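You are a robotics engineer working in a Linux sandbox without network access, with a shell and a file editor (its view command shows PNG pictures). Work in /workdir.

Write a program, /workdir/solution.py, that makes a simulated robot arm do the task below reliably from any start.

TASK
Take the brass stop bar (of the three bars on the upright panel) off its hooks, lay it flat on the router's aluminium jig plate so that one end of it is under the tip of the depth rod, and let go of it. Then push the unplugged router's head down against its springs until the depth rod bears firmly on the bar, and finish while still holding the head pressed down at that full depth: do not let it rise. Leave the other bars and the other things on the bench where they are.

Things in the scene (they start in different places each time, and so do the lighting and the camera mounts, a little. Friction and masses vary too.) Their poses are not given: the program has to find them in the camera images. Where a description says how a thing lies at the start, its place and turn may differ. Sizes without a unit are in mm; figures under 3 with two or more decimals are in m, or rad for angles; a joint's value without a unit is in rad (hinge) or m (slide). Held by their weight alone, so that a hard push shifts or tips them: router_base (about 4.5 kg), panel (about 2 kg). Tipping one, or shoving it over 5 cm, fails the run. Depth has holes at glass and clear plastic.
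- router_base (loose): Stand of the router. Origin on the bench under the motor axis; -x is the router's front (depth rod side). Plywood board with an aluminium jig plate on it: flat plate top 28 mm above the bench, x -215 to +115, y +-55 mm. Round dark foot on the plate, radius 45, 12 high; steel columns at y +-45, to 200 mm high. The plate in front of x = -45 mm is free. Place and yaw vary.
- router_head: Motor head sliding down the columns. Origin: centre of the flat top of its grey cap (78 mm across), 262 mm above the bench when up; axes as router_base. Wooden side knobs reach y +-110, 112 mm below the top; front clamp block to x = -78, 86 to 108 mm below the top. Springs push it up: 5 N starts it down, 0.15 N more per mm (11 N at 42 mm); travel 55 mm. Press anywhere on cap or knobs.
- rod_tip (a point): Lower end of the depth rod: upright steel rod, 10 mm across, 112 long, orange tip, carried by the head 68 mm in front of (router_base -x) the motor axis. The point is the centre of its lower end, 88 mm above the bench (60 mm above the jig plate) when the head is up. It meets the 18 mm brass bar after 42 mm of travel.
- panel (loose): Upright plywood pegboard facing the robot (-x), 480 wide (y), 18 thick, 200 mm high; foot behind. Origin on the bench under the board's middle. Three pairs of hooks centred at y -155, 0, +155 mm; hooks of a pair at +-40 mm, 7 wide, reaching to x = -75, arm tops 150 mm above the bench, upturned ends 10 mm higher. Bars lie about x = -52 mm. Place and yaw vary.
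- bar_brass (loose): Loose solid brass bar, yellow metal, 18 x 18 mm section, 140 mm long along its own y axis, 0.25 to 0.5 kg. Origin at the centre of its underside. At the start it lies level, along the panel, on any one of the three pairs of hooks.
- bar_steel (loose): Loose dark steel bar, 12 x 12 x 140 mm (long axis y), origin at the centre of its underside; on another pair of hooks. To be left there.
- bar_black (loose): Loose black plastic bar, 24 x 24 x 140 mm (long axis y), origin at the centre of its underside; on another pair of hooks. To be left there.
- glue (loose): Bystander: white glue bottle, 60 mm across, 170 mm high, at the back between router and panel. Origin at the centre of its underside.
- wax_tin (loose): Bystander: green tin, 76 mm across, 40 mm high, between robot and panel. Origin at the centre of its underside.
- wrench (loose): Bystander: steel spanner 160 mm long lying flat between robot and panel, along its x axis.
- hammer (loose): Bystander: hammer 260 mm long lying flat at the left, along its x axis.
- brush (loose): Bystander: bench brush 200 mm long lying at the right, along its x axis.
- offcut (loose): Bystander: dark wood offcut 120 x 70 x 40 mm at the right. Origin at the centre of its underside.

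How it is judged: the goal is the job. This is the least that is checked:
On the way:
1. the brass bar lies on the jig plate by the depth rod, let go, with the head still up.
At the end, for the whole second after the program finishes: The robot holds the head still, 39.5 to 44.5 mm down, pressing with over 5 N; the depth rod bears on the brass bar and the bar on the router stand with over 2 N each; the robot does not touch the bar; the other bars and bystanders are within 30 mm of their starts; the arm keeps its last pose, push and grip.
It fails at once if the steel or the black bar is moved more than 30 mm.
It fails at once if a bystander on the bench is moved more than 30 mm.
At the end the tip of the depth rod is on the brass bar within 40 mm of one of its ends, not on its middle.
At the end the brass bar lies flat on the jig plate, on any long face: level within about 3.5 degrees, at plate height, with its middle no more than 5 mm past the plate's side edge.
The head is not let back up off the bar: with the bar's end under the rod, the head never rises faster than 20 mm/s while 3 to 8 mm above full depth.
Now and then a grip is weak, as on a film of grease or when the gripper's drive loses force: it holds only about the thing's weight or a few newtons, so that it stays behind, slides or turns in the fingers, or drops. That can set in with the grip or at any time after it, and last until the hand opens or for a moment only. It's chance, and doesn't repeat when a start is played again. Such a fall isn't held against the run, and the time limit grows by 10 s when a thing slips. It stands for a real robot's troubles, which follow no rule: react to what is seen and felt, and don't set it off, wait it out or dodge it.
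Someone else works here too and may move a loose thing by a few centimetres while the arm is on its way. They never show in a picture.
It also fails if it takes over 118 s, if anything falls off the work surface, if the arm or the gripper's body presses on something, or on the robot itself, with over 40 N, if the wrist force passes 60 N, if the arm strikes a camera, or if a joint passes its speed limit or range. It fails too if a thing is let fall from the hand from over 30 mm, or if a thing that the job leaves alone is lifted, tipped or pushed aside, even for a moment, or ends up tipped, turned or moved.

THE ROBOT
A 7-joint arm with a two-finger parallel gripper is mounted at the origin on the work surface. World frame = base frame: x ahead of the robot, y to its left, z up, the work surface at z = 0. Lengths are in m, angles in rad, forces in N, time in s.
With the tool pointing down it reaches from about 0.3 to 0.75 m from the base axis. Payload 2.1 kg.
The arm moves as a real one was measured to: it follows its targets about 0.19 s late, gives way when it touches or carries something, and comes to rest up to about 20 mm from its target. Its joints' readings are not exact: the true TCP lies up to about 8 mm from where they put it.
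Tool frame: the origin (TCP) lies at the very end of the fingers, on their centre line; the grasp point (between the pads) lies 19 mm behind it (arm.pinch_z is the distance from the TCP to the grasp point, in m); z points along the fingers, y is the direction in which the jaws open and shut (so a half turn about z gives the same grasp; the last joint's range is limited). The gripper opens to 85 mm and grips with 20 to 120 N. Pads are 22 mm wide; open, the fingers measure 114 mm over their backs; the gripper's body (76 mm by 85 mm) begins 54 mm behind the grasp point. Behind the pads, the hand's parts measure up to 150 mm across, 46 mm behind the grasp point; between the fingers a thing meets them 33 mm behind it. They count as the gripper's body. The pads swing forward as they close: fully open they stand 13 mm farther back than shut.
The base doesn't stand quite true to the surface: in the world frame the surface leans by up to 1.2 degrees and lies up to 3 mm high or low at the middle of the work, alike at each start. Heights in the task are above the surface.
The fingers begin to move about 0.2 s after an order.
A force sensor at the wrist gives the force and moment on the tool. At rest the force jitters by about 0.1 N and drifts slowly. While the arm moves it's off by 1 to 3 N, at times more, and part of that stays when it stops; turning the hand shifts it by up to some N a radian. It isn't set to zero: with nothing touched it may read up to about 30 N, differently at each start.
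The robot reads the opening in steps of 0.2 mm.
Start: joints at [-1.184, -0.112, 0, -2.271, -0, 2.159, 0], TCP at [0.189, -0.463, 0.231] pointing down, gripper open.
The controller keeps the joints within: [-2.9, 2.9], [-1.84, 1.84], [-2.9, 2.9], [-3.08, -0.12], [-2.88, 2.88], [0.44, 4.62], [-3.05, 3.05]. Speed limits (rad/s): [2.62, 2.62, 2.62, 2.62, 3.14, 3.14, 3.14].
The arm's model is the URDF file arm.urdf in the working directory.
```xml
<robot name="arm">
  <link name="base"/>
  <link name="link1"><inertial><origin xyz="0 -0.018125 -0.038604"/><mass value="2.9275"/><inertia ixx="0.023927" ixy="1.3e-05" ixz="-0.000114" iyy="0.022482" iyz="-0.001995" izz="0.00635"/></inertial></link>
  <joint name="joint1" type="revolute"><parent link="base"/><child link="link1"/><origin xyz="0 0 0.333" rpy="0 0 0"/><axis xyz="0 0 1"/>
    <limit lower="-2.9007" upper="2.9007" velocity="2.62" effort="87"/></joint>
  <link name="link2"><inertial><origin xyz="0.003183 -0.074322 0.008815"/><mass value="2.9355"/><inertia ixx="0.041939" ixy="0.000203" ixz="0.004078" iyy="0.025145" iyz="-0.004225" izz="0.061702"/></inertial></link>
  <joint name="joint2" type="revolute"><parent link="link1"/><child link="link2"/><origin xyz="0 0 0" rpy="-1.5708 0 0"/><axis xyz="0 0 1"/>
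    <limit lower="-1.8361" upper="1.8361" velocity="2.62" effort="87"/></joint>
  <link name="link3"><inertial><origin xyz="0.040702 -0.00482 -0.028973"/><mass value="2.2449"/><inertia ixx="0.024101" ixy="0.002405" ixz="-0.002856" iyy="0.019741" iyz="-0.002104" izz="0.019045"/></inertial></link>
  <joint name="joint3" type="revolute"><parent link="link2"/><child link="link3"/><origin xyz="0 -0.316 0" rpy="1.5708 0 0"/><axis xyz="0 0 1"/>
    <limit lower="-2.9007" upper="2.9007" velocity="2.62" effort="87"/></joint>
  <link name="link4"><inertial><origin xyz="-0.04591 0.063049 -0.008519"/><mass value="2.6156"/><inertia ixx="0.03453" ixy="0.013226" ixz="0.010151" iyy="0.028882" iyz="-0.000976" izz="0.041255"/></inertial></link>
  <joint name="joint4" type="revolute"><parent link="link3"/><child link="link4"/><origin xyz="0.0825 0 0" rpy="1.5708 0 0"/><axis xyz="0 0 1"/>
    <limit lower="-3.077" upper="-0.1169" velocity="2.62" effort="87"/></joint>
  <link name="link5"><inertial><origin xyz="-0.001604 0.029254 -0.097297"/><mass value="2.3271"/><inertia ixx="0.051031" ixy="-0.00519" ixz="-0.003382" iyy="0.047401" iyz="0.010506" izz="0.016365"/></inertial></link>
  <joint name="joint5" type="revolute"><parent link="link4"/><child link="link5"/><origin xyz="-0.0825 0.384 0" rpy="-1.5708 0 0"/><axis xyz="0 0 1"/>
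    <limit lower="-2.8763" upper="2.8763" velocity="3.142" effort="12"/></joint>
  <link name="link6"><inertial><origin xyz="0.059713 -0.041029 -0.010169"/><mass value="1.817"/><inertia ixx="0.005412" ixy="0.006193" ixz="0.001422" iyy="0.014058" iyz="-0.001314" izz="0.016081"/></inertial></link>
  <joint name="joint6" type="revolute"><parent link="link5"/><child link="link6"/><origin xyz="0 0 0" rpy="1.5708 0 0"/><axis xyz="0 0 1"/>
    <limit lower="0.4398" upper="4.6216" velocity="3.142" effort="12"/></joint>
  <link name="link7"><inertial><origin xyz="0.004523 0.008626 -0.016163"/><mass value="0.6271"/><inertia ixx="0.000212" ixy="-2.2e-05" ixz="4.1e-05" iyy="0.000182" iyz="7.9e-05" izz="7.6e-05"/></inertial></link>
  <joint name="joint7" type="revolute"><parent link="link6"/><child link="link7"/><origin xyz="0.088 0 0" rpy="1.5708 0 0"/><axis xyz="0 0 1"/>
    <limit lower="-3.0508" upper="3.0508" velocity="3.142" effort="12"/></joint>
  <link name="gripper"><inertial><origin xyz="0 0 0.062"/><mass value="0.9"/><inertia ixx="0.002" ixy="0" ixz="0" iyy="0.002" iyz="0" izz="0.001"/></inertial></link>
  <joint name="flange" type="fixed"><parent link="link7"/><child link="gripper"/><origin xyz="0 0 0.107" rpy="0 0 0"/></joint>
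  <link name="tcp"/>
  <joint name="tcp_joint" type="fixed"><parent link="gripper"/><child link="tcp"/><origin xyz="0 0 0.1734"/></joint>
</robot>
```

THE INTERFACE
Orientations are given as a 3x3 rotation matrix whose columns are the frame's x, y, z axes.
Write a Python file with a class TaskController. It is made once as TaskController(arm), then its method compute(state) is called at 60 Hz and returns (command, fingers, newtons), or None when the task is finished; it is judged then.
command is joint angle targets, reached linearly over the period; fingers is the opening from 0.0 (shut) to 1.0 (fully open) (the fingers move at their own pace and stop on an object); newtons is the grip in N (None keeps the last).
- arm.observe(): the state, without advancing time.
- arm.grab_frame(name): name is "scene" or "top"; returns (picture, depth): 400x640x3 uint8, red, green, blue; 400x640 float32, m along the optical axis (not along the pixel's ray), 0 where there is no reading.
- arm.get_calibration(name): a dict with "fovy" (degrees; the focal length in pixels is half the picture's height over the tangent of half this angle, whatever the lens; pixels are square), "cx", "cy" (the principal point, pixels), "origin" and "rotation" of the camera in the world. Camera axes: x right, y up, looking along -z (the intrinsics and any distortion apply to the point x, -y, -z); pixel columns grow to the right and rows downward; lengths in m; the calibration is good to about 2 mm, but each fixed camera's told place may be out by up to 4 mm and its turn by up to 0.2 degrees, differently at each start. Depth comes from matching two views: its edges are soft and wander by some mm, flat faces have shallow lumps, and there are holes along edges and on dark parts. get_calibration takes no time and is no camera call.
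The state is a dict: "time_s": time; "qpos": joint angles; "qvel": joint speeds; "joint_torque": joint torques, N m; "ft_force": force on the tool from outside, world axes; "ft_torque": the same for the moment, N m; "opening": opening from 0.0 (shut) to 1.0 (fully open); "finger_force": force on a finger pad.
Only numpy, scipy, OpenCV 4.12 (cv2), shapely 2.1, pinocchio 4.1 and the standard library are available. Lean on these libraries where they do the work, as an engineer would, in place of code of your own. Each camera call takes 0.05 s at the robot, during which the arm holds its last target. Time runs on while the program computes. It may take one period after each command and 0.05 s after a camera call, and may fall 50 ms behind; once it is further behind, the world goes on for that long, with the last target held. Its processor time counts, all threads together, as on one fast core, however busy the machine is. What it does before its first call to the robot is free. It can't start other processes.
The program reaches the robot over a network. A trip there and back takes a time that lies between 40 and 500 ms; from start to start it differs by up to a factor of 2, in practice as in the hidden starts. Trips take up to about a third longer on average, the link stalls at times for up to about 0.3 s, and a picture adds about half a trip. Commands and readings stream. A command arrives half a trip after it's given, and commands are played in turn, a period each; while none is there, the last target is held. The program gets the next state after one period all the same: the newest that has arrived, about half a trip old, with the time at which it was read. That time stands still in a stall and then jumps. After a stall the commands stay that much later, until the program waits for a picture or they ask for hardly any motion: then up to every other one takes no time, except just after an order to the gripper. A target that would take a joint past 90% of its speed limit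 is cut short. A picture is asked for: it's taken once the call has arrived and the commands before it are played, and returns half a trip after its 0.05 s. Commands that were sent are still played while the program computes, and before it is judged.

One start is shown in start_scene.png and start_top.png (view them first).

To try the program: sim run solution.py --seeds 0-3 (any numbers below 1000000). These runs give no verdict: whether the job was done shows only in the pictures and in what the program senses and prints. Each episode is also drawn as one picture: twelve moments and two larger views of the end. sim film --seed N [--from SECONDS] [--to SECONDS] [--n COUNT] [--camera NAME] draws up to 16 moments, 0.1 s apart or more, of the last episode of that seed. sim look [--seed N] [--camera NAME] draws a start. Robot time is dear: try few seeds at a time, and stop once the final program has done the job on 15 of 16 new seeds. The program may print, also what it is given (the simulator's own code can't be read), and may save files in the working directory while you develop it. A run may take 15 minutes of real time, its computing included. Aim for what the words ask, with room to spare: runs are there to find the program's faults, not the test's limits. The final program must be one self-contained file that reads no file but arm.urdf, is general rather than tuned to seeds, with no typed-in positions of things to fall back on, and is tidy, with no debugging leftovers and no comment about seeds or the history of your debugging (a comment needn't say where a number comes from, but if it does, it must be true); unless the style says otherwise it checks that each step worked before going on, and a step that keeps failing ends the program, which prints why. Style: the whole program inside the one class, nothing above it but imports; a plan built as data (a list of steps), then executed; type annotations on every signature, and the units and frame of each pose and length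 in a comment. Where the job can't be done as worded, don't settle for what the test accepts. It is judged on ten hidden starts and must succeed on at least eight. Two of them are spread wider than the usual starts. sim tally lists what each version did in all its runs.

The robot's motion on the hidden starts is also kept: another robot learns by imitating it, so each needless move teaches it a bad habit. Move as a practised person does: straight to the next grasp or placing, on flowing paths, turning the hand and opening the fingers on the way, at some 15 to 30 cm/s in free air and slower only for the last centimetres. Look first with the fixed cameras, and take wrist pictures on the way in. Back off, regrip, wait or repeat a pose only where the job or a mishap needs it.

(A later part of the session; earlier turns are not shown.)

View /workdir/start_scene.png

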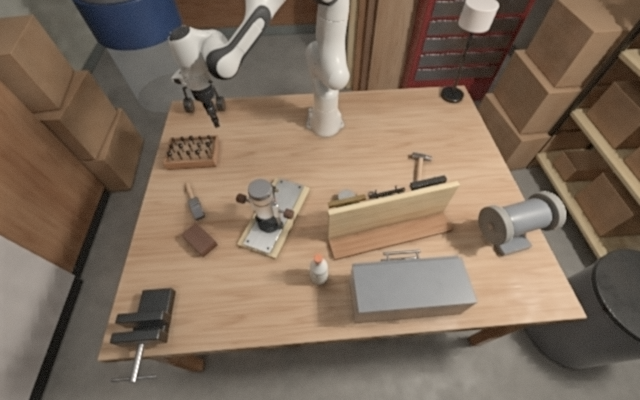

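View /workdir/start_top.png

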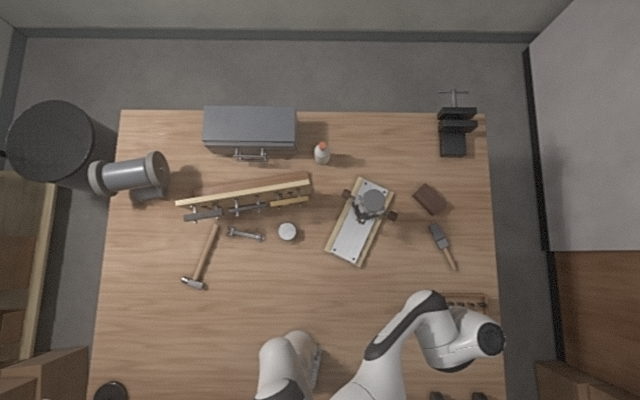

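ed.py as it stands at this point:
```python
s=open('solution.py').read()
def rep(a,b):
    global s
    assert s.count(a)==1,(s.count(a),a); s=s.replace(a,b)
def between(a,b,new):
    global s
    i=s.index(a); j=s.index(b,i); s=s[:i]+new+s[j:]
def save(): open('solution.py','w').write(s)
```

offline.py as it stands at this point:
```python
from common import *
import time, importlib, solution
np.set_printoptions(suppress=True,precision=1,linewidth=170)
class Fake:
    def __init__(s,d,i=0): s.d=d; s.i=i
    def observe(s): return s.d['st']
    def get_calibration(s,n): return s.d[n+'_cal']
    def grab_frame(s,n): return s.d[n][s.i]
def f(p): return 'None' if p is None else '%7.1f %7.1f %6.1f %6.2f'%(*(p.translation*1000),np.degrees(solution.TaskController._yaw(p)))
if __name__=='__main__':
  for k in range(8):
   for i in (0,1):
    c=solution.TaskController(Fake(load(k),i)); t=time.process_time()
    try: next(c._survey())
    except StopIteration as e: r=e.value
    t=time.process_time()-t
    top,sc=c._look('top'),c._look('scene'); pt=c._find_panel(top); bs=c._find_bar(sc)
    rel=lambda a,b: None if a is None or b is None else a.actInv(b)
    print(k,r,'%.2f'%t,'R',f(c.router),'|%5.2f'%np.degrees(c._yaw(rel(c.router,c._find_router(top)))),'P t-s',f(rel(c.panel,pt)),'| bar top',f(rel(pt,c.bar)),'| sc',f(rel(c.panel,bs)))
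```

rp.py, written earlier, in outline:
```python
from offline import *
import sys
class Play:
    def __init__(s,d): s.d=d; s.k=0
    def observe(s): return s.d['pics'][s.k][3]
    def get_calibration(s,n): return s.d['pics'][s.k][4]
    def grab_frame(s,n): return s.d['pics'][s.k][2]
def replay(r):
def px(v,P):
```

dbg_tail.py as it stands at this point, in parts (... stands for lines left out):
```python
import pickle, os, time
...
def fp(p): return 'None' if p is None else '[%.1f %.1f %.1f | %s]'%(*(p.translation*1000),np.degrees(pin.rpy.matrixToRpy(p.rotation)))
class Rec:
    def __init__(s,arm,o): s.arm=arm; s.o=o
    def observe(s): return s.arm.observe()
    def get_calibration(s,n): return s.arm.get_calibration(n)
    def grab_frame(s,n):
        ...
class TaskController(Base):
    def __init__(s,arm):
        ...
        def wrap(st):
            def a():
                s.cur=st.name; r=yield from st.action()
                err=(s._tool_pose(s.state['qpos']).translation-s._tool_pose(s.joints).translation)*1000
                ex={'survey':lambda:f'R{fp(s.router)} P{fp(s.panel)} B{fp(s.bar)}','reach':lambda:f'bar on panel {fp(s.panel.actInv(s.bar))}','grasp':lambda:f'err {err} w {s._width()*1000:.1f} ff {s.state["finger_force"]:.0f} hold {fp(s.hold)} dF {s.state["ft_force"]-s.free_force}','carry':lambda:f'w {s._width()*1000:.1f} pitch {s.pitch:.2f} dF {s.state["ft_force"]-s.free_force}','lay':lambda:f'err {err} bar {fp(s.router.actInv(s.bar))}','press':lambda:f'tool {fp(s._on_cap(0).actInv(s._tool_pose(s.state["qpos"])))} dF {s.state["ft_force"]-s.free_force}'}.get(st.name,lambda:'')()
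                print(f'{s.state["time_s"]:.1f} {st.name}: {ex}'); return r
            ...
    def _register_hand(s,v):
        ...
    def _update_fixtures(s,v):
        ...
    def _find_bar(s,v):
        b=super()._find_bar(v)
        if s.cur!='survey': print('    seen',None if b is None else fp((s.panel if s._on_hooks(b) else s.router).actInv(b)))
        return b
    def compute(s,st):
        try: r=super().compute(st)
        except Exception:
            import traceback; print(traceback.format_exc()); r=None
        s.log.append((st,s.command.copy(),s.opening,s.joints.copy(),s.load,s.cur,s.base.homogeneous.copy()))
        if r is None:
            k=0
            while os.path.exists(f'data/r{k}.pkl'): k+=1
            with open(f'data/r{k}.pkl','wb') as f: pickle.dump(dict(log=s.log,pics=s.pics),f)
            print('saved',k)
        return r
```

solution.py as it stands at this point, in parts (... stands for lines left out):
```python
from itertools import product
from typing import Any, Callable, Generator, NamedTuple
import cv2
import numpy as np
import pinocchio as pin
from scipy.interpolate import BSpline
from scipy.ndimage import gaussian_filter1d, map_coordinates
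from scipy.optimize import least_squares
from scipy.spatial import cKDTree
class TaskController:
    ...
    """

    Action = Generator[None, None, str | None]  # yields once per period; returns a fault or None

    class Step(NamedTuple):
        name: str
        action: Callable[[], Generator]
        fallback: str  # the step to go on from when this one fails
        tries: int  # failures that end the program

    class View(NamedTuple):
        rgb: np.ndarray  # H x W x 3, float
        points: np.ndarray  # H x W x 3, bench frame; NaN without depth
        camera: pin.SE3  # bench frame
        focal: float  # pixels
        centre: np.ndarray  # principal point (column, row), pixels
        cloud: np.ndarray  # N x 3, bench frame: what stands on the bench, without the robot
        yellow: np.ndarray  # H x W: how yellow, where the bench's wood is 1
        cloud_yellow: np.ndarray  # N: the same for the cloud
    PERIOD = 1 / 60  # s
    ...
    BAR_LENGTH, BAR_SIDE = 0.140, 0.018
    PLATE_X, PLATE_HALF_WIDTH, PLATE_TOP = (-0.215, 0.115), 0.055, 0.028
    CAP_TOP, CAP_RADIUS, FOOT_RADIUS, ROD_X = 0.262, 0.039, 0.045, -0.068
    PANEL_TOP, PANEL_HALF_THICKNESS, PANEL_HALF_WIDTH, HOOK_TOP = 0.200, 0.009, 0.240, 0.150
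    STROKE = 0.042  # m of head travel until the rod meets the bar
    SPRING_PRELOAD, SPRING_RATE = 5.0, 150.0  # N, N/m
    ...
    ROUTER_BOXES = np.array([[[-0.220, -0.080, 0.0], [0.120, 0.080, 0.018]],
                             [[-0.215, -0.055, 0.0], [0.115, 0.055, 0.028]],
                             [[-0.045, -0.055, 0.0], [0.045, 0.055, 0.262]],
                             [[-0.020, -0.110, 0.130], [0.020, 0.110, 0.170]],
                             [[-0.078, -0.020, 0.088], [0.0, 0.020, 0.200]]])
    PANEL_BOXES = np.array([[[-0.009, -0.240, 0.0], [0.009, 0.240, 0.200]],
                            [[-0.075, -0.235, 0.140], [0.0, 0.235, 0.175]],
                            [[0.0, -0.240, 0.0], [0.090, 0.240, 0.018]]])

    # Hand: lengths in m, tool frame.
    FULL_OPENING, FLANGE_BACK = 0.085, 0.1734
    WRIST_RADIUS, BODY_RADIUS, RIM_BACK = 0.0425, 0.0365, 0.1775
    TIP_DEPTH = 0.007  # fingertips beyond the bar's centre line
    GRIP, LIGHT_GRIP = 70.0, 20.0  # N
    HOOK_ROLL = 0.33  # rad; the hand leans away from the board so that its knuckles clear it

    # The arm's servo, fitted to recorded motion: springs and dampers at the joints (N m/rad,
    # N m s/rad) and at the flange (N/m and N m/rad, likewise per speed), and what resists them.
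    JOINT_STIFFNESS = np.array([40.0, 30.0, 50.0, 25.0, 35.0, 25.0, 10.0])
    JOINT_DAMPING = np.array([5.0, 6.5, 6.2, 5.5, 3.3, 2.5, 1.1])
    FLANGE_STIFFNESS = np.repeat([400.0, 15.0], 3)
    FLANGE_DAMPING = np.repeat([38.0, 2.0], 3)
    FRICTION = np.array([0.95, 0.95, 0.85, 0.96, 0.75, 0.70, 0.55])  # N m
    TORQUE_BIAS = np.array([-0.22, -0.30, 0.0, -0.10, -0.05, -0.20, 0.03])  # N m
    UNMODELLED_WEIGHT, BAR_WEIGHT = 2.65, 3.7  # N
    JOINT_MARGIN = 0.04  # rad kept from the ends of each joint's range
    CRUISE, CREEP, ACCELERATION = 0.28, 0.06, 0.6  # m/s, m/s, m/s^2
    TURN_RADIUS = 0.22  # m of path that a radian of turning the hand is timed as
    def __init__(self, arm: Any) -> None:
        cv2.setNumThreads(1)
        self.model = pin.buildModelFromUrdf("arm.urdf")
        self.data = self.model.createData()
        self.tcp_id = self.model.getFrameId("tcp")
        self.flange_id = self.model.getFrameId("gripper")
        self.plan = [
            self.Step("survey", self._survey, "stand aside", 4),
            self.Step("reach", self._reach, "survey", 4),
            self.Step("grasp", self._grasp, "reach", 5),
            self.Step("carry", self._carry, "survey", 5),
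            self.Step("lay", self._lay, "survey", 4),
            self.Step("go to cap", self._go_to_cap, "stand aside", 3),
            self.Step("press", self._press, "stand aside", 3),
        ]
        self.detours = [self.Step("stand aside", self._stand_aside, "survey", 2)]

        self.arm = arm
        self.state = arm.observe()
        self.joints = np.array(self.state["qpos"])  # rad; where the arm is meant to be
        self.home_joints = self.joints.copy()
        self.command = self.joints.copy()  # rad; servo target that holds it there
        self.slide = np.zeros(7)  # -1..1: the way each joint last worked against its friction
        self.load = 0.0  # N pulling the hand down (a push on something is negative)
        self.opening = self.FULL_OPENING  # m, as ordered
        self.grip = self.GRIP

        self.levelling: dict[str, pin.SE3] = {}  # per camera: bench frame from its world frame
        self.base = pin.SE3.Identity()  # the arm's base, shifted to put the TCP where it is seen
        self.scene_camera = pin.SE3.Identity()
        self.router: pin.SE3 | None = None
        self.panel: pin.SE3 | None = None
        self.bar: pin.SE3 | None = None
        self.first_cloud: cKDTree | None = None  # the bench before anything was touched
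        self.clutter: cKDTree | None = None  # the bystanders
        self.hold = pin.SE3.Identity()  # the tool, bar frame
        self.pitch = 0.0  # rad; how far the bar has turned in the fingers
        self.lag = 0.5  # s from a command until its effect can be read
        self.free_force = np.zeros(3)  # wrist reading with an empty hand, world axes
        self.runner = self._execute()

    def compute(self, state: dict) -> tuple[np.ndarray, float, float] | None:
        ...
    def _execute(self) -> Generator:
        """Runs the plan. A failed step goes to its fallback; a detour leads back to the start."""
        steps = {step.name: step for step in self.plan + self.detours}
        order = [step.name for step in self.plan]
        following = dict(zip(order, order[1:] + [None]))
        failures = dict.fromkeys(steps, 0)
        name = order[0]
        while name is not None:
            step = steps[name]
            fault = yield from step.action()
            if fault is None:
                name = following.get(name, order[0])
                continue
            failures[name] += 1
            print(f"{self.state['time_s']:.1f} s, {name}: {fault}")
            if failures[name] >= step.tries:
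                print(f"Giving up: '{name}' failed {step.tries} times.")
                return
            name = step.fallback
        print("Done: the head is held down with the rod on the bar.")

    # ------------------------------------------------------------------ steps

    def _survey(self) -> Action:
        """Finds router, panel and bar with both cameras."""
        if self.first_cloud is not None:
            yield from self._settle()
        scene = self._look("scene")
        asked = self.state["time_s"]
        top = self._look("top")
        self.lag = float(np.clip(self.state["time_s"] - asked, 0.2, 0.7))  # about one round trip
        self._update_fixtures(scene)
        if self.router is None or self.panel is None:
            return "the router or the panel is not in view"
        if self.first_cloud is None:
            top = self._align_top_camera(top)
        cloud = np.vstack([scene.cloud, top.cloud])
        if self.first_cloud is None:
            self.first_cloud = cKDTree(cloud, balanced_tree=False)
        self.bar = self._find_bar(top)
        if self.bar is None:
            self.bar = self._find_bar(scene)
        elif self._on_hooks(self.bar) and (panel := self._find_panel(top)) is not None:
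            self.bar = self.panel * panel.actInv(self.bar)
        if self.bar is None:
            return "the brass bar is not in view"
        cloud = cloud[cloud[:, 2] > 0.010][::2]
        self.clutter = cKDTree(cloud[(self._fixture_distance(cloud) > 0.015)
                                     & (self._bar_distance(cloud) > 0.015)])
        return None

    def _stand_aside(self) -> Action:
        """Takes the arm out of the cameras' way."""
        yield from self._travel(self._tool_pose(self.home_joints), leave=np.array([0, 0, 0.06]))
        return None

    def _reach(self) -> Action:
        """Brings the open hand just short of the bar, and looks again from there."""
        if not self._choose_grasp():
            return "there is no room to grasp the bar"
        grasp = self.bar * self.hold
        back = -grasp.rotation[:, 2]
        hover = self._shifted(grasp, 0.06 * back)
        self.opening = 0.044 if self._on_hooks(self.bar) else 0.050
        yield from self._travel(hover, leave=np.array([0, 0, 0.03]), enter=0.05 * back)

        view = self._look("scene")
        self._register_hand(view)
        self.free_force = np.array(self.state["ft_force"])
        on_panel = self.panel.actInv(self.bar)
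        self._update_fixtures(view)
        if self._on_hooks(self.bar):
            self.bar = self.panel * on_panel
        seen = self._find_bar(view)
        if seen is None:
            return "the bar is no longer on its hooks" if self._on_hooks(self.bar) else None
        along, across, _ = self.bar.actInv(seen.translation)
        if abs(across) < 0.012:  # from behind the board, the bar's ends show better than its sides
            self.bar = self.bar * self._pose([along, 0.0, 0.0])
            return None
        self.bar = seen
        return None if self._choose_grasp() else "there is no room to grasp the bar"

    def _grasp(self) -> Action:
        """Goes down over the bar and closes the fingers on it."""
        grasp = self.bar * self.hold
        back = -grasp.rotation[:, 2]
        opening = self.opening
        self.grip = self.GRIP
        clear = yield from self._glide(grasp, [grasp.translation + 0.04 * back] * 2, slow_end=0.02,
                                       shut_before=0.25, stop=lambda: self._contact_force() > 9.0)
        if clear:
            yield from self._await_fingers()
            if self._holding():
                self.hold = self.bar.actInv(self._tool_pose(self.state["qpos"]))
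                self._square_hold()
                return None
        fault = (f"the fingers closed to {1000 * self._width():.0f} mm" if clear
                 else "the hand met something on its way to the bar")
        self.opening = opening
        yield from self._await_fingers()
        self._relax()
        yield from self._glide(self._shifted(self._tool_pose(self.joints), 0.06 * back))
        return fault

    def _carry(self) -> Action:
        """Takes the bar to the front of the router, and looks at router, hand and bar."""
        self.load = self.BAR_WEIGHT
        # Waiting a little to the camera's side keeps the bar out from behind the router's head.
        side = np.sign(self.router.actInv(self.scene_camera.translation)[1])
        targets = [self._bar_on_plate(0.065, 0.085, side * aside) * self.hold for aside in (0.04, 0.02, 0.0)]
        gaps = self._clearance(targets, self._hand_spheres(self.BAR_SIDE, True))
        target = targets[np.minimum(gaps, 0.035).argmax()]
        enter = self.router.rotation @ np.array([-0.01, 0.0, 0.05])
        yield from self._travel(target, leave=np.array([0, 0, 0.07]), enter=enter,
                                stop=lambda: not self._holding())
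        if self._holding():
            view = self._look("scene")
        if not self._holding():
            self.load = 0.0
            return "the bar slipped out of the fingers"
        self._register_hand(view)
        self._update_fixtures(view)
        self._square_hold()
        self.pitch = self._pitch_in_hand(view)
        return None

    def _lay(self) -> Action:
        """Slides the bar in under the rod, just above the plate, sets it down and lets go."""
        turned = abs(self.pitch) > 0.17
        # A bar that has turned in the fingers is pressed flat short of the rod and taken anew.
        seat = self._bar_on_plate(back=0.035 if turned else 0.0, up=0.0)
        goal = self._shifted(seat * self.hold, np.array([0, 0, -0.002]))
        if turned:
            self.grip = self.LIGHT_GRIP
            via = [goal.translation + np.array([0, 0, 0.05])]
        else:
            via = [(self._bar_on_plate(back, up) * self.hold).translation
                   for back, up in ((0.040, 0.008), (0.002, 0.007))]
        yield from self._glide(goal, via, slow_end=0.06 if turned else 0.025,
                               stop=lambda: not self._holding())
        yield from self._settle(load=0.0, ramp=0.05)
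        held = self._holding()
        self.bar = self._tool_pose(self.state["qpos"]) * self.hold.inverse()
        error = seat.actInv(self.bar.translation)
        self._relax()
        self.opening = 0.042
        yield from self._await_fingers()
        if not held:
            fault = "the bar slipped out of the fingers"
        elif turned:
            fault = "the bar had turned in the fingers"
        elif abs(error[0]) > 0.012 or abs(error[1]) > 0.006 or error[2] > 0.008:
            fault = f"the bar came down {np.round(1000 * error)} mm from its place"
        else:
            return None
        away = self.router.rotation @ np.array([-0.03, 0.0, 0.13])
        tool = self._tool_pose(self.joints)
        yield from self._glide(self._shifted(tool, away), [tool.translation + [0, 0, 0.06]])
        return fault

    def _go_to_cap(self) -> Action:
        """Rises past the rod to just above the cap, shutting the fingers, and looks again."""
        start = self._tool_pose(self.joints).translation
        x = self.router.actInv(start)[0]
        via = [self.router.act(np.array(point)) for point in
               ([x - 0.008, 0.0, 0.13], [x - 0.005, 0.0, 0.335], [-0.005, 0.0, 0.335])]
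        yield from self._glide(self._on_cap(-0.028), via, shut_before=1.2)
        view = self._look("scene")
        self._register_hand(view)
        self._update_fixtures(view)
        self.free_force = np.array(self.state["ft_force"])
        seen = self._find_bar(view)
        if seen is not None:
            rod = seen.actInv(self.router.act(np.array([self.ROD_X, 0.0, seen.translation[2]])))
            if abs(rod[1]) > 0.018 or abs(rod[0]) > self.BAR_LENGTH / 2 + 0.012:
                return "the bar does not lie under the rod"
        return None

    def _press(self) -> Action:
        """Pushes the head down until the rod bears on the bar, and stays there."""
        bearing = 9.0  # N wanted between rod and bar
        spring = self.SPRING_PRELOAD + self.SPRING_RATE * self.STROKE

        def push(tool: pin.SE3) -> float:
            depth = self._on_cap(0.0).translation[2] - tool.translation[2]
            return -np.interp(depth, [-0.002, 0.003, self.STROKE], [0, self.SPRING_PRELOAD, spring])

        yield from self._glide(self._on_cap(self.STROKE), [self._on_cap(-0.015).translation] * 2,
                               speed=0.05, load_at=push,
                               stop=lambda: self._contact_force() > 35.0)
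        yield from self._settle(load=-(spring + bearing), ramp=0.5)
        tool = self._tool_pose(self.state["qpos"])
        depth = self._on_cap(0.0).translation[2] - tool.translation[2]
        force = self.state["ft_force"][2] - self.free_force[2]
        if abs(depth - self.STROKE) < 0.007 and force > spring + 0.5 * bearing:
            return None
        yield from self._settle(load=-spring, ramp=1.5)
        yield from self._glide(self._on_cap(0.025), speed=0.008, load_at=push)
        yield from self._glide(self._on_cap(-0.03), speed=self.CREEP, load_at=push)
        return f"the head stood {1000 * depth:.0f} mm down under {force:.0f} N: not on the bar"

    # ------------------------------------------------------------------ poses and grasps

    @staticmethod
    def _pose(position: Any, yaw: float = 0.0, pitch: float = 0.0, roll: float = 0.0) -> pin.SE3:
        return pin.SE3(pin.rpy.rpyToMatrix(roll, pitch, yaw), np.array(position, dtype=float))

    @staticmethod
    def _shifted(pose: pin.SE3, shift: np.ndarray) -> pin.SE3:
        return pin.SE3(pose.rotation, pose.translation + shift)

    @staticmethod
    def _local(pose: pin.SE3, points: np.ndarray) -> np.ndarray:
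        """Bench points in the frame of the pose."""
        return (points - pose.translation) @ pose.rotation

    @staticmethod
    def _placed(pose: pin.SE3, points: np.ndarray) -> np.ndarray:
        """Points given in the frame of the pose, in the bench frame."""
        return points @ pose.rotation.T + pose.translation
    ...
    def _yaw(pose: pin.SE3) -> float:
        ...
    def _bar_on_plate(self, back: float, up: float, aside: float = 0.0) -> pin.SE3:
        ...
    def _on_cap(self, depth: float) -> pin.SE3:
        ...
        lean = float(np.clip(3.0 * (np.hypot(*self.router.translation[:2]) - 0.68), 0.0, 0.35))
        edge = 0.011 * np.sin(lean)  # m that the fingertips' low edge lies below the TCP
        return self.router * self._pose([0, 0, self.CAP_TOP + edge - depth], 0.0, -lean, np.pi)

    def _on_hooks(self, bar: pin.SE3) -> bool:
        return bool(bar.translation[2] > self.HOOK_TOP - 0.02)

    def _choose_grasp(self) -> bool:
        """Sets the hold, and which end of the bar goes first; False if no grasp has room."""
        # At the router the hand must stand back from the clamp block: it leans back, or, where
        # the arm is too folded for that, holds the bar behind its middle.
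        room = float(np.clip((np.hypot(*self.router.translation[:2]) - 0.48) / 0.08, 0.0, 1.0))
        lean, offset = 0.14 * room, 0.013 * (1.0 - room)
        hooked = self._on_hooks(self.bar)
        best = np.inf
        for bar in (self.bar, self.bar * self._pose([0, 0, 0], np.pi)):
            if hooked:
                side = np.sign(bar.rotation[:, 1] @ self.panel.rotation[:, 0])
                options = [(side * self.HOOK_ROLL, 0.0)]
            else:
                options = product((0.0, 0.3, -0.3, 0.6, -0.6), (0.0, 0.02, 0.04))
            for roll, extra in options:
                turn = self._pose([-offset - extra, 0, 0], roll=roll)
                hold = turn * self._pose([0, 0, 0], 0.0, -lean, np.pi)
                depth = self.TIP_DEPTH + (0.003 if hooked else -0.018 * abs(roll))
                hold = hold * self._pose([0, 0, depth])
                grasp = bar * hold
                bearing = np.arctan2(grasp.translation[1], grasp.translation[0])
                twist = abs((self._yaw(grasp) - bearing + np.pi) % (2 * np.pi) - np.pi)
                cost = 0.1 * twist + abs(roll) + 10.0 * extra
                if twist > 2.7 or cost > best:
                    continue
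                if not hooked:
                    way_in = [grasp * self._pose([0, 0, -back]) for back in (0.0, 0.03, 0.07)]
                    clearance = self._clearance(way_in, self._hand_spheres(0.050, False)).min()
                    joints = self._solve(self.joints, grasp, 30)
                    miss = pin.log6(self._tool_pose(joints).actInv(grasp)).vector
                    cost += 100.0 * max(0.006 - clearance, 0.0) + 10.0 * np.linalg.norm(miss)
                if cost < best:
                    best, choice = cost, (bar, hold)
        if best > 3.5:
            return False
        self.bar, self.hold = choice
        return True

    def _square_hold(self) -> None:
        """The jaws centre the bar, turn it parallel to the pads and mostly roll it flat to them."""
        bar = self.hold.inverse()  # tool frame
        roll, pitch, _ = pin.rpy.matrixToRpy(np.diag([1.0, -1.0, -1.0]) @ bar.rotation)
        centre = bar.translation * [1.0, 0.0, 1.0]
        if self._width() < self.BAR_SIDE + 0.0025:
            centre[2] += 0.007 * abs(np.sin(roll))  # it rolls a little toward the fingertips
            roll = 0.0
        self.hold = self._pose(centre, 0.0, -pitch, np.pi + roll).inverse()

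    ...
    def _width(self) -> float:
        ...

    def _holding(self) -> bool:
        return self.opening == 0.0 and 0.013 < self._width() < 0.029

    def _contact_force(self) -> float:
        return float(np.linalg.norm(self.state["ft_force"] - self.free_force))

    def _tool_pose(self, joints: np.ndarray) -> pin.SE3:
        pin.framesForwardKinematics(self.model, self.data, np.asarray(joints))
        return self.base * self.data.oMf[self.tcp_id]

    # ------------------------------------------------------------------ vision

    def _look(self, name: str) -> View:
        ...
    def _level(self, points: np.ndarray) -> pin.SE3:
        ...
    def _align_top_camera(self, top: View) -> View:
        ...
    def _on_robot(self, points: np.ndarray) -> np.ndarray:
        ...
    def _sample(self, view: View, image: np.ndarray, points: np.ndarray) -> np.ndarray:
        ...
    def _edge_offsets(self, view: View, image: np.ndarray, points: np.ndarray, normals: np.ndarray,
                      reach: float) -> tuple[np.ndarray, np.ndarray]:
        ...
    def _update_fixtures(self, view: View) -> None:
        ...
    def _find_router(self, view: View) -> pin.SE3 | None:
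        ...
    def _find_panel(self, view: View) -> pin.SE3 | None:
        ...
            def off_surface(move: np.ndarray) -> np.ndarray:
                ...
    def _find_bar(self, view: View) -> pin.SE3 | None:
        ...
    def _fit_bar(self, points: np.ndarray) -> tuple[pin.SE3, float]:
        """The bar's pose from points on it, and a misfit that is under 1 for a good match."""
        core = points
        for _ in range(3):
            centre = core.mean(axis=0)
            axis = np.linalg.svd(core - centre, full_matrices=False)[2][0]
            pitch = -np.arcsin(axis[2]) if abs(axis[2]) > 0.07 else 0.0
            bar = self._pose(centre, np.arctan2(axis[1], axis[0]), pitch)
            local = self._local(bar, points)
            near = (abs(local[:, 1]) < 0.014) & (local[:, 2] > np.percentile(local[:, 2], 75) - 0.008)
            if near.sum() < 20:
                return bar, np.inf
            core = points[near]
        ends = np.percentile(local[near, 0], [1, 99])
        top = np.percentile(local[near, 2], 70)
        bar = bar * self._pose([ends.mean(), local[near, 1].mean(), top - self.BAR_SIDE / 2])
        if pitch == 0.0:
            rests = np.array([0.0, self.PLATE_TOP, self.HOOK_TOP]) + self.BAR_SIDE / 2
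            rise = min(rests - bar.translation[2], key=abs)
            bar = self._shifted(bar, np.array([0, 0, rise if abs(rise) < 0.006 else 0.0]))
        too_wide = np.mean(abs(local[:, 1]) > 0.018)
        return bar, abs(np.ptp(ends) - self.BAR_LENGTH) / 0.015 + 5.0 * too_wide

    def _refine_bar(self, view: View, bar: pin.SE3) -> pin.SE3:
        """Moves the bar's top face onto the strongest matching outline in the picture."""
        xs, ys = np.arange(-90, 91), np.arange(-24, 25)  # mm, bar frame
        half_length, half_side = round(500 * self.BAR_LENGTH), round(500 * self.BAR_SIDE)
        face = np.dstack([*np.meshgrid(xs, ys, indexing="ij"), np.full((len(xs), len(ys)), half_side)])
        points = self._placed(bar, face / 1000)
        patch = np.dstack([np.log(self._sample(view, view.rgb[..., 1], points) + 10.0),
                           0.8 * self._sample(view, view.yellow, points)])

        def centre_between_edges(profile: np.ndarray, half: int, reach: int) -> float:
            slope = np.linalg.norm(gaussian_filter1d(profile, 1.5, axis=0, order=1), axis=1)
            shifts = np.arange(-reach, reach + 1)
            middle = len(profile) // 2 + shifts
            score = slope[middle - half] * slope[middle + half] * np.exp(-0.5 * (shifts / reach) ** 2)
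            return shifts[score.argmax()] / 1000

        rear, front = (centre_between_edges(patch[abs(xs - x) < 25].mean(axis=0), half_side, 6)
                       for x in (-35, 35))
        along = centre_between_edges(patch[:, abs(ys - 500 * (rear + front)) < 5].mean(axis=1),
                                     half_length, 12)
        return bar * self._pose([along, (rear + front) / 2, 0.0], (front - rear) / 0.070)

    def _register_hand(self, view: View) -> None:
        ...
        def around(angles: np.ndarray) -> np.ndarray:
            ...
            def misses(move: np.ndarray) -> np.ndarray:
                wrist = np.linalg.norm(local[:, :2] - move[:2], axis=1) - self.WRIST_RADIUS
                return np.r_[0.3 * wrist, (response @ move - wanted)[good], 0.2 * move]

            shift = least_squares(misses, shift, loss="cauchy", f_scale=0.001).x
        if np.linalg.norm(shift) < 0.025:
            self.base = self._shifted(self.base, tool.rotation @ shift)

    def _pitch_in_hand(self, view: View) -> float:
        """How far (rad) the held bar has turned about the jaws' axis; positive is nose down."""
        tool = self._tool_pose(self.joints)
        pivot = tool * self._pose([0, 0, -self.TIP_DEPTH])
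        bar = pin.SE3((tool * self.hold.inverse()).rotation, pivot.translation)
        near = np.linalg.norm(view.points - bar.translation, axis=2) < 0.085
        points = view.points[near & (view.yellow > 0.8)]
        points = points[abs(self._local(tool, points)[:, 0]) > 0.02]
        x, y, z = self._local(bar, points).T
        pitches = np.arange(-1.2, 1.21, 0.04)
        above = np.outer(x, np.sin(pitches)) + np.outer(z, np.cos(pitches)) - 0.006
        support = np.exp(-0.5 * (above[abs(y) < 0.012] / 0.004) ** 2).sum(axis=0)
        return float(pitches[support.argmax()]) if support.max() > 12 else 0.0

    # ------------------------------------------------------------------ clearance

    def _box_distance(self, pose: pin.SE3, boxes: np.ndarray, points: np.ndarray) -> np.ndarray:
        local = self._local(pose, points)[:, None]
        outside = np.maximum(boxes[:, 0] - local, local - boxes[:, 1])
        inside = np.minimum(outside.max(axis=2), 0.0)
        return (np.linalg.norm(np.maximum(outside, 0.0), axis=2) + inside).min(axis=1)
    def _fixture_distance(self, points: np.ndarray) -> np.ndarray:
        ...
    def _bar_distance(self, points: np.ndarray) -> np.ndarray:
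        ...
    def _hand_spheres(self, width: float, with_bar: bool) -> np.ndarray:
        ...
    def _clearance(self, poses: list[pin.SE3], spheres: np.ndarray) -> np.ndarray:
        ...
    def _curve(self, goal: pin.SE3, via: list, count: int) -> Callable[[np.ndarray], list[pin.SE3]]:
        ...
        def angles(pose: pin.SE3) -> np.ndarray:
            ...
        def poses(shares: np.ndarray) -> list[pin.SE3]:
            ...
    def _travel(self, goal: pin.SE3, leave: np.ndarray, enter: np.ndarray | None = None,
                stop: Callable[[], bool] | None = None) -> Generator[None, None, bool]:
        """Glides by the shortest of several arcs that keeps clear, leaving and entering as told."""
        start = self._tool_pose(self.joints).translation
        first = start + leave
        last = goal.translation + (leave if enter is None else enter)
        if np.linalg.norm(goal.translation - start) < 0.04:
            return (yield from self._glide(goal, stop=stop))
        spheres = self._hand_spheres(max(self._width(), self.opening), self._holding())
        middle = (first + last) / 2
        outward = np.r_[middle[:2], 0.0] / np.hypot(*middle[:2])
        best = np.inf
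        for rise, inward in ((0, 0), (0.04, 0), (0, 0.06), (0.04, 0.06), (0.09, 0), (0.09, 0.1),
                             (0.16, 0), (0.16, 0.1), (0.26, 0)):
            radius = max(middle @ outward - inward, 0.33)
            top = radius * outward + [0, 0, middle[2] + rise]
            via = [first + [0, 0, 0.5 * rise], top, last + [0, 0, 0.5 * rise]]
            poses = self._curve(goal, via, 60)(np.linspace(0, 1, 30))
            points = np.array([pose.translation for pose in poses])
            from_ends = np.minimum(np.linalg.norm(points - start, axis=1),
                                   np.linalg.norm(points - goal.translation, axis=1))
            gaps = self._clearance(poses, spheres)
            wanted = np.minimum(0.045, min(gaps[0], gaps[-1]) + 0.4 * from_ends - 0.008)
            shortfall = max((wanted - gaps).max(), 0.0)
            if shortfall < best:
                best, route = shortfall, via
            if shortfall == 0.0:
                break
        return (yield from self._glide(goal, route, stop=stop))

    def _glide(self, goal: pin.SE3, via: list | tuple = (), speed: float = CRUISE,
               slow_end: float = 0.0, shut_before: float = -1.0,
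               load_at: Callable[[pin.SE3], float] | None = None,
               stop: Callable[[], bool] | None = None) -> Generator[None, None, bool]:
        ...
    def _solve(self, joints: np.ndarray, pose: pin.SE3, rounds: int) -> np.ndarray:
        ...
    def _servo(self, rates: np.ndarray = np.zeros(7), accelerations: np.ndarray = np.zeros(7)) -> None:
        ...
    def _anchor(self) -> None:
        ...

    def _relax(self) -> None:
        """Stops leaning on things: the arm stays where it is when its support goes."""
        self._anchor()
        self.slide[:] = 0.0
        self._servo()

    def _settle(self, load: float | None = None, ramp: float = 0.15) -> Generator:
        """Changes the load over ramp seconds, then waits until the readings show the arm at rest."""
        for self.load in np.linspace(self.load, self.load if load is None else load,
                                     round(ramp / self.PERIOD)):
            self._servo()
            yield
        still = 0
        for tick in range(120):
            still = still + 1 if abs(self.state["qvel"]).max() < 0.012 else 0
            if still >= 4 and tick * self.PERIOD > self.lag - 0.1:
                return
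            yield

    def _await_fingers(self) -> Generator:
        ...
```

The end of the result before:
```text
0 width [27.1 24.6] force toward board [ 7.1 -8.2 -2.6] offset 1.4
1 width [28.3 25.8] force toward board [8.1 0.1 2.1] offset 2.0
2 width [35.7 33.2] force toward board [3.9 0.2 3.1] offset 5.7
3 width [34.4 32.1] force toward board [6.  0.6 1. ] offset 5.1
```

```bash
cd /workdir; python3 - <<'E'
from ed import *
between('        fallback: str  #','\n    class View','''        tries: int  # failures that end the program
        fallback: str  # the step to go on from when this one fails
        fallback_holding: str | None = None  # the same, if the bar is then still in the hand
        moves_bar: bool = False  # left out while the bar already lies under the rod
''')
between('        self.plan = [','\n        self.arm = arm','''        self.plan = [
            self.Step("survey", self._survey, 6, "stand aside"),
            self.Step("reach", self._reach, 4, "survey", moves_bar=True),
            self.Step("grasp", self._grasp, 5, "reach", moves_bar=True),
            self.Step("carry", self._carry, 5, "survey", "put down", moves_bar=True),
            self.Step("lay", self._lay, 6, "survey", "lay", moves_bar=True),
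            self.Step("let go", self._let_go, 2, "let go", moves_bar=True),
            self.Step("go to cap", self._go_to_cap, 3, "stand aside"),
            self.Step("press", self._press, 3, "stand aside"),
        ]
        self.detours = [  # only reached as fallbacks; each leads back to the survey
            self.Step("stand aside", self._stand_aside, 2, "survey"),
            self.Step("put down", self._put_down, 2, "put down"),
        ]
''')
rep('''        self.home_joints = self.joints.copy()
''','')
rep('''        self.pitch = 0.0  # rad; how far the bar has turned in the fingers
''','''        self.span = self.FULL_OPENING  # m; the opening with which to go over the bar
        self.laid = False  # the bar lies under the rod, let go
        self.asides = 0  # times in a row that the arm has stood aside
''')
between('        """Runs the plan.','        print("Done','''        """Runs the plan, going to a step's fallback when it fails."""
        steps = {step.name: step for step in self.plan + self.detours}
        order = [step.name for step in self.plan]
        following = dict(zip(order, order[1:] + [None]))
        failures = dict.fromkeys(steps, 0)
        name = order[0]
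        while name is not None:
            step = steps[name]
            fault = None if step.moves_bar and self.laid else (yield from step.action())
            if fault is None:
                name = following.get(name, order[0])
                continue
            failures[name] += 1
            print(f"{self.state['time_s']:.1f} s, {name}: {fault}")
            if failures[name] >= step.tries:
                print(f"Giving up: '{name}' failed {step.tries} times.")
                return
            name = (self._holding() and step.fallback_holding) or step.fallback
''')
between('    def _survey(self)','    def _press(self)','''    def _survey(self) -> Action:
        """Finds router, panel and bar with both cameras."""
        if self.first_cloud is not None:
            yield from self._settle(load=0.0)
        scene = self._look("scene")
        asked = self.state["time_s"]
        top = self._look("top")
        self.lag = float(np.clip(self.state["time_s"] - asked, 0.2, 0.7))  # about one round trip
        self._update_fixtures(scene)
        if self.router is None or self.panel is None:
            return "the router or the panel is not in view"
        if self.first_cloud is None:
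            top = self._align_top_camera(top)
            self.first_cloud = cKDTree(np.vstack([scene.cloud, top.cloud]), balanced_tree=False)
        bar = self._find_bar(top)
        bar = self._find_bar(scene) if bar is None else bar
        if bar is None:
            return "the brass bar is not in view"
        self.bar, self.laid, self.asides = bar, self._under_rod(bar, 0.0), 0
        cloud = np.vstack([scene.cloud, top.cloud])
        cloud = cloud[cloud[:, 2] > 0.010][::2]
        self.clutter = cKDTree(cloud[(self._fixture_distance(cloud) > 0.015)
                                     & (self._bar_distance(cloud) > 0.015)])
        return None

    def _stand_aside(self) -> Action:
        """Swings the arm out of the cameras' way: first across the bench, then farther."""
        if self.router is None or self.panel is None:
            yield from self._settle()
            return None
        x, y, _ = self._tool_pose(self.joints).translation
        bearing = np.arctan2(y, x)
        self.asides += 1
        if self.asides == 1:
            bearing += 0.8 if bearing < -0.1 else -0.8
        else:
            bearing = 1.2 if bearing > 0.0 else -1.2
        goal = self._pose([0.36 * np.cos(bearing), 0.36 * np.sin(bearing), 0.28], bearing, 0.0, np.pi)
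        yield from self._travel(goal, leave=np.array([0, 0, 0.04]), enter=np.zeros(3))
        return None

    def _reach(self) -> Action:
        """Brings the open hand just short of the bar, and looks again from there."""
        if not self._choose_grasp():
            return "there is no room to grasp the bar"
        grasp = self.bar * self.hold
        back = -grasp.rotation[:, 2]
        self.opening = self.span
        yield from self._travel(self._shifted(grasp, 0.06 * back), leave=np.array([0, 0, 0.03]),
                                enter=0.05 * back)

        view = self._look("scene")
        self._register_hand(view)
        self.free_force = np.array(self.state["ft_force"])
        on_panel = self.panel.actInv(self.bar)
        self._update_fixtures(view)
        seen = self._find_bar(view)
        if self._on_hooks(self.bar):
            if seen is None:
                return "the bar is no longer on its hooks"
            self.bar = self.panel * on_panel
        if seen is None:  # on the bench it may be hidden behind the panel or the router
            return None
        along, across, up = self.bar.actInv(seen.translation)
        if np.hypot(across, up) < 0.012:  # this camera shows the bar's ends better than its sides
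            self.bar = self.bar * self._pose([along if self._on_hooks(seen) else 0.0, 0.0, 0.0])
            return None
        self.bar = seen
        if np.hypot(across, up) > 0.04 or not self._choose_grasp():
            return "the bar has moved out of reach of this approach"
        return None

    def _grasp(self) -> Action:
        """Goes down over the bar and closes the fingers on it."""
        grasp = self.bar * self.hold
        back = -grasp.rotation[:, 2]
        self.opening, self.grip = self.span, self.GRIP
        clear = yield from self._glide(grasp, [grasp.translation + 0.04 * back] * 2, slow_end=0.02,
                                       shut_before=0.25, stop=lambda: self._contact_force() > 9.0)
        fault = "the hand met something on its way to the bar"
        if clear:
            yield from self._await_fingers()
            width, force = self._width(), self.state["finger_force"]
            if 0.013 < width < 0.029 and force > 0.3 * self.GRIP:
                self.hold = self.bar.actInv(self._tool_pose(self.state["qpos"]))
                self._square_hold()
                return None
            fault = f"the fingers closed to {1000 * width:.0f} mm with {force:.0f} N"
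        self.opening = self.span
        yield from self._settle()
        self._relax()
        yield from self._await_fingers()
        yield from self._glide(self._shifted(self._tool_pose(self.joints), 0.06 * back))
        return fault

    def _carry(self) -> Action:
        """Takes the bar to the front of the router, and looks at router, hand and bar."""
        self.load = self.BAR_WEIGHT
        # Waiting a little to the camera's side keeps the bar out from behind the router's head.
        side = np.sign(self.router.actInv(self.scene_camera.translation)[1])
        targets = [self._bar_on_plate(0.065, 0.085, side * aside) * self.hold
                   for aside in (0.04, 0.02, 0.0)]
        gaps = self._clearance(targets, self._hand_spheres(self.BAR_SIDE, True))
        target = targets[np.minimum(gaps, 0.035).argmax()]
        leave = np.array([0.0, 0.0, 0.07])
        if not self._on_hooks(self.bar):
            leave = -0.05 * self._tool_pose(self.joints).rotation[:, 2]
        yield from self._travel(target, leave, self.router.rotation @ np.array([-0.01, 0.0, 0.04]),
                                stop=lambda: not self._holding())
        view = self._look("scene") if self._holding() else None
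        if not self._holding():
            return "the bar slipped out of the fingers"
        self._register_hand(view)
        self._update_fixtures(view)
        self._square_hold()
        pitch, slid = self._bar_in_hand(view)
        if abs(pitch) > 0.2 or slid < -0.012 - self.hold.translation[0] - 0.008:
            return "the bar has turned or slid in the fingers"
        if abs(slid) > 0.007:
            self.hold = self._shifted(self.hold, np.array([-slid, 0.0, 0.0]))
        return None

    def _put_down(self) -> Action:
        """Presses a badly held bar flat on the plate, short of the rod, to be taken anew."""
        goal = self._bar_on_plate(0.035, -0.002) * self.hold
        self.grip = self.LIGHT_GRIP  # so that the bar can swivel between the pads
        yield from self._glide(goal, [goal.translation + [0, 0, 0.06]] * 2, slow_end=0.06)
        yield from self._settle(load=0.0, ramp=0.05)
        fault = yield from self._let_go()
        if fault is None:
            self.laid = False
            yield from self._stand_aside()
        return fault

    def _lay(self) -> Action:
        """Slides the bar in under the rod, just above the plate, and sets it down."""
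        def tool_at(back: float, up: float) -> pin.SE3:
            return self._bar_on_plate(back, up) * self.hold

        start = self._tool_pose(self.joints).translation
        via = [tool_at(0.040, 0.008).translation, tool_at(0.002, 0.007).translation]
        if start[2] < via[0][2] + 0.02:  # already down: just lift it over to its place
            via[0] = start + self.router.rotation @ np.array([-0.008, 0.0, 0.012])
        self.load = self.BAR_WEIGHT
        arrived = yield from self._glide(tool_at(0.0, -0.002), via, slow_end=0.025,
                                         stop=lambda: not self._holding())
        if arrived:
            yield from self._ramp_load(0.0, 0.1)
            self._update_fixtures(self._look("scene"))
        self._relax()
        if not self._holding():
            self.opening = self.span
            yield from self._await_fingers()
            yield from self._glide(self._shifted(self._tool_pose(self.joints), np.array([0, 0, 0.05])))
            return "the bar slipped out of the fingers"
        self.bar = self._tool_pose(self.joints) * self.hold.inverse()
        along, across, up = self._bar_on_plate(0.0, 0.0).actInv(self.bar.translation)
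        if -0.007 < along < 0.008 and abs(across) < 0.0035 and up < 0.009:
            return None
        if up > 0.005 and along < 0.004:  # the plate carries it, so it hangs lower than was thought
            self.hold = self._shifted(self.hold, np.array([0.0, 0.0, up]))
        if along < -0.007 and abs(across) < 0.0035 and self._pushed_back():
            return None  # it is longer in front than was thought, and lies against the foot
        return f"the bar came down {1000 * along:.0f} mm along and {1000 * across:.0f} mm across from its place"

    def _let_go(self) -> Action:
        self._relax()
        self.opening = 0.042
        yield from self._await_fingers()
        self.laid = self._width() > 0.030
        return None if self.laid else "the fingers did not open"

    def _go_to_cap(self) -> Action:
        """Rises past the rod to just above the cap, shutting the fingers, and looks again."""
        goal = self._on_cap(-0.028)
        x, y, z = self.router.actInv(self._tool_pose(self.joints).translation)
        if z < 0.1:
            via = [self.router.act(np.array(point)) for point in
                   ([x - 0.008, y, 0.13], [x - 0.005, y, 0.335], [-0.005, 0.0, 0.335])]
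            yield from self._glide(goal, via, shut_before=1.2)
        else:
            self.opening = 0.0
            yield from self._travel(goal, leave=np.array([0, 0, 0.04]))
        view = self._look("scene")
        self._register_hand(view)
        self._update_fixtures(view)
        self.free_force = np.array(self.state["ft_force"])
        seen = self._find_bar(view)
        if seen is not None and not self._under_rod(seen, 0.004):
            return "the bar does not lie under the rod"
        return None

''')
rep('''        if abs(pitch) > 0.2 or slid < -0.012 - self.hold.translation[0] - 0.008:''','''        if abs(pitch) > 0.2 or self.hold.translation[0] - slid > 0.015:''')
rep('''    def _choose_grasp(self)''','''    def _under_rod(self, bar: pin.SE3, slack: float) -> bool:
        """Whether the bar lies flat with one end well under the rod; slack in m."""
        height = self.PLATE_TOP + self.BAR_SIDE / 2
        along, across, up = abs(bar.actInv(self.router.act(np.array([self.ROD_X, 0.0, height]))))
        from_end = self.BAR_LENGTH / 2 - along
        return bool(0.007 - slack < from_end < 0.034 + slack and across < 0.005 + slack
                    and up < 0.005 + slack and abs(self.router.actInv(bar.translation)[1]) < 0.04)

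    def _choose_grasp(self)''')
between('        best = np.inf\n        for bar in (self.bar','    def _square_hold','''        best, choice = np.inf, None
        for bar in (self.bar, self.bar * self._pose([0, 0, 0], np.pi)):
            if hooked:
                side = np.sign(bar.rotation[:, 1] @ self.panel.rotation[:, 0])
                options = [(side * self.HOOK_ROLL, 0.0, 0.044)]
            else:  # roll in rad; distance behind the bar's middle and opening in m
                options = product((0.0, 0.3, -0.3, 0.55, -0.55), (0.0, 0.02, 0.04), (0.052, 0.038))
            for roll, behind, span in options:
                depth = self.TIP_DEPTH + (0.003 if hooked else -0.001 - 0.012 * abs(roll))
                hold = (self._pose([-offset - behind, 0, 0], roll=roll)
                        * self._pose([0, 0, 0], 0.0, -lean, np.pi) * self._pose([0, 0, depth]))
                grasp = bar * hold
                bearing = np.arctan2(grasp.translation[1], grasp.translation[0])
                twist = abs((self._yaw(grasp) - bearing + np.pi) % (2 * np.pi) - np.pi)
                cost = 0.1 * twist + 2.0 * abs(roll) + 12.0 * behind - 10.0 * span
                if twist > 2.7 or cost > best or (roll != 0.0 and span > 0.05):
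                    continue
                if not hooked:
                    way_in = [grasp * self._pose([0, 0, -back]) for back in (0.005, 0.03, 0.07)]
                    gap = self._clearance(way_in, self._hand_spheres(span, False)).min()
                    miss = pin.log6(self._tool_pose(self._solve(self.joints, grasp, 20)).actInv(grasp))
                    cost += 120.0 * max(0.008 - gap, 0.0) + 5.0 * np.linalg.norm(miss.vector)
                    cost = cost if gap > -0.006 else np.inf
                if cost < best:
                    best, choice = cost, (bar, hold, span)
        if choice is not None:
            self.bar, self.hold, self.span = choice
        return choice is not None

''')
rep('self.opening == 0.0 and 0.013 < self._width() < 0.029','self.opening == 0.0 and self._width() > 0.008')
rep('''    def _tool_pose(self''','''    def _pushed_back(self) -> bool:
        """Whether something pushes the hand toward the router's front."""
        return bool((self.state["ft_force"] - self.free_force) @ self.router.rotation[:, 0] < -4.0)

    def _tool_pose(self''')
rep('''        self._square_hold()
        pitch, slid''','''        self._square_hold()
        self.free_force = self.state["ft_force"] + [0.0, 0.0, self.BAR_WEIGHT]
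        pitch, slid''')
between('    def _pitch_in_hand','    # ------------------------------------------------------------------ clearance','''    def _bar_in_hand(self, view: View) -> tuple[float, float]:
        """How far the held bar has turned nose down (rad) and slid forward (m), as far as seen."""
        tool = self._tool_pose(self.joints)
        held = tool * self.hold.inverse()
        pivot = pin.SE3(held.rotation, tool.act(np.array([0, 0, -self.TIP_DEPTH])))
        points = view.cloud_or_all
        return 0.0, 0.0

''')
rep('''        points = view.cloud_or_all
        return 0.0, 0.0
''','''        points = view.points[(view.yellow > 0.7) & (abs(view.points[..., 2] - pivot.translation[2]) < 0.08)]
        local = self._local(pivot, points)
        reach = np.hypot(local[:, 0], local[:, 2])
        x, _, z = local[(abs(local[:, 1]) < 0.011) & (reach > 0.022) & (reach < 0.13)].T
        pitches = np.arange(-1.2, 1.21, 0.04)
        above = np.outer(x, np.sin(pitches)) + np.outer(z, np.cos(pitches)) - 0.005
        support = np.exp(-0.5 * (above / 0.005) ** 2).sum(axis=0)
        best = support.argmax()
        if support[best] < 12:
            return 0.0, 0.0
        nose = held.act(np.array([self.BAR_LENGTH / 2 + 0.005, 0.0, 0.0]))
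        sight = nose + np.outer(np.linspace(0.02, 0.3, 30), view.camera.translation - nose)
        if self._fixture_distance(sight).min() < 0.005:
            return float(pitches[best]), 0.0
        end = np.percentile(x[abs(above[:, best]) < 0.007], 98)
        return float(pitches[best]), float(end - pivot.actInv(nose)[0] + 0.007)
''')
rep('''        for self.load in np.linspace(self.load, self.load if load is None else load,
                                     round(ramp / self.PERIOD)):
            self._servo()
            yield
''','''        yield from self._ramp_load(self.load if load is None else load, ramp)
''')
rep('''    def _settle(self''','''    def _ramp_load(self, load: float, seconds: float) -> Generator:
        for self.load in np.linspace(self.load, load, round(seconds / self.PERIOD)):
            self._servo()
            yield

    def _settle(self''')
rep('0.0425, 0.0365, 0.1775','0.0425, 0.0365, 0.1785')
between('        if pitch == 0.0:\n','        too_wide','''        rests = np.array([0.0, self.PLATE_TOP, self.HOOK_TOP]) + self.BAR_SIDE / 2
        rise = min(rests - bar.translation[2], key=abs)
        if abs(rise) < 0.006 and abs(pitch) < 0.15:  # it lies flat on the bench, plate or hooks
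            bar = self._pose(bar.translation + [0, 0, rise], self._yaw(bar))
''')
rep('''            pitch = -np.arcsin(axis[2]) if abs(axis[2]) > 0.07 else 0.0''','''            pitch = -np.arcsin(axis[2])''')
between('        def centre_between_edges','        return bar * self._pose([along, (rear','''        eye = bar.actInv(view.camera.translation)

        def centre_between_edges(profile: np.ndarray, half: int, reach: int, slant: float) -> float:
            """Pairs the far edge with the near one and with the foot of the face below that."""
            slope = np.linalg.norm(gaussian_filter1d(profile, 1.5, axis=0, order=1), axis=1)
            shifts = np.arange(-reach, reach + 1)
            middle, near = len(profile) // 2 + shifts, half if slant > 0 else -half
            foot = np.clip(middle + near + round(2 * half_side * slant), 0, len(slope) - 1)
            score = slope[middle - near] * (slope[middle + near] + slope[foot])
            return shifts[(score * np.exp(-0.5 * (shifts / reach) ** 2)).argmax()] / 1000

        rear, front = (centre_between_edges(patch[abs(xs - x) < 25].mean(axis=0), half_side, 8,
                                            eye[1] / eye[2]) for x in (-35, 35))
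        along = centre_between_edges(patch[:, abs(ys - 500 * (rear + front)) < 5].mean(axis=1),
                                     half_length, 12, eye[0] / eye[2])
''')
rep('np.arange(-90, 91), np.arange(-24, 25)','np.arange(-100, 101), np.arange(-36, 37)')
save()
E
sed -i "s/ pitch {s.pitch:.2f}/ hold {fp(s.hold)}/; s/'lay':lambda:f'err {err} bar/'lay':lambda:f'dF {s.state[\"ft_force\"]-s.free_force} bar/" dbg_tail.py
python3 - <<'E'
s=open('/workdir/dbg_tail.py').read()
s=s.replace("    def compute(s,st):","""    def _bar_in_hand(s,v):
        r=super()._bar_in_hand(v); print('    in hand pitch %.2f slid %.1f'%(r[0],r[1]*1000)); return r
    def compute(s,st):""")
open('/workdir/dbg_tail.py','w').write(s)
E
python3 offline.py | cut -c 80-; python3 - <<'E'
from rp import *
for r,h in((0,(1.4,-8.1)),(1,(-5.3,-4.2)),(2,(1.6,-8.1)),(3,(1.7,-8.1))):
    for k,n,c,v,d in replay(r):
        if k==3: c.hold=c._pose([h[0]/1000,0,-.007],0,np.radians(h[1]),np.pi); print(r,c._bar_in_hand(v))
        if k==4: b=c._find_bar(v); print('   ',f(None if b is None else c.router.actInv(b)))
E
```

```text
  -0.15 | bar top   -49.9    -2.0  159.0  89.72 | sc   -48.2    -0.2  159.0 -89.22
  -0.10 | bar top   -49.5    -1.0  159.0  90.19 | sc   -47.4    -4.2  159.0 -89.00
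   0.35 | bar top   -52.6   155.1  159.0 -87.86 | sc   -45.7   151.3  159.0  90.70
   0.23 | bar top   -51.0   160.0  159.0 -91.54 | sc   -45.7   152.3  159.0  90.87
  -0.59 | bar top   -53.3   158.2  159.0 -89.71 | sc   -49.5   156.1  159.0  89.44
  -0.25 | bar top   -52.2   160.5  159.0 -90.19 | sc   -49.8   156.3  159.0  89.24
  -0.25 | bar top   -52.9   159.4  159.0 -90.60 | sc   -44.7   151.6  159.0  90.58
  -0.30 | bar top   -52.3   158.1  159.0 -88.72 | sc   -44.4   154.0  159.0  90.65
  -0.14 | bar top   -52.6  -144.5  159.0 -90.12 | sc   -44.2  -157.8  159.0  90.56
  -0.16 | bar top   -53.4  -146.2  159.0 -89.43 | sc   -45.1  -157.4  159.0  89.87
  -0.11 | bar top   -51.4     9.4  159.0  89.90 | sc   -48.9    11.6  159.0 -91.22
  -0.46 | bar top   -51.3     8.3  159.0  90.09 | sc   -48.8    11.0  159.0 -90.29
   0.15 | bar top   -51.6   156.2  159.0  89.58 | sc   -50.5   157.4  159.0 -88.83
   0.26 | bar top   -51.2   154.8  159.0  89.66 | sc   -50.7   156.3  159.0 -89.79
   0.27 | bar top   -49.9   160.7  159.0 -90.39 | sc   -49.7   152.5  159.0  89.15
  -0.14 | bar top   -50.8   161.1  159.0 -90.43 | sc   -49.3   156.8  159.0  89.87
0 (0.0, 0.0)
    None
1 (-0.039999999999998925, 0.0)
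    None
2 (-0.039999999999998925, -0.0032818354993109427)
     -140.2     1.0   37.0   1.37
3 (-0.039999999999998925, -0.005696523570453824)
     -121.6     2.8   37.0   1.75
```

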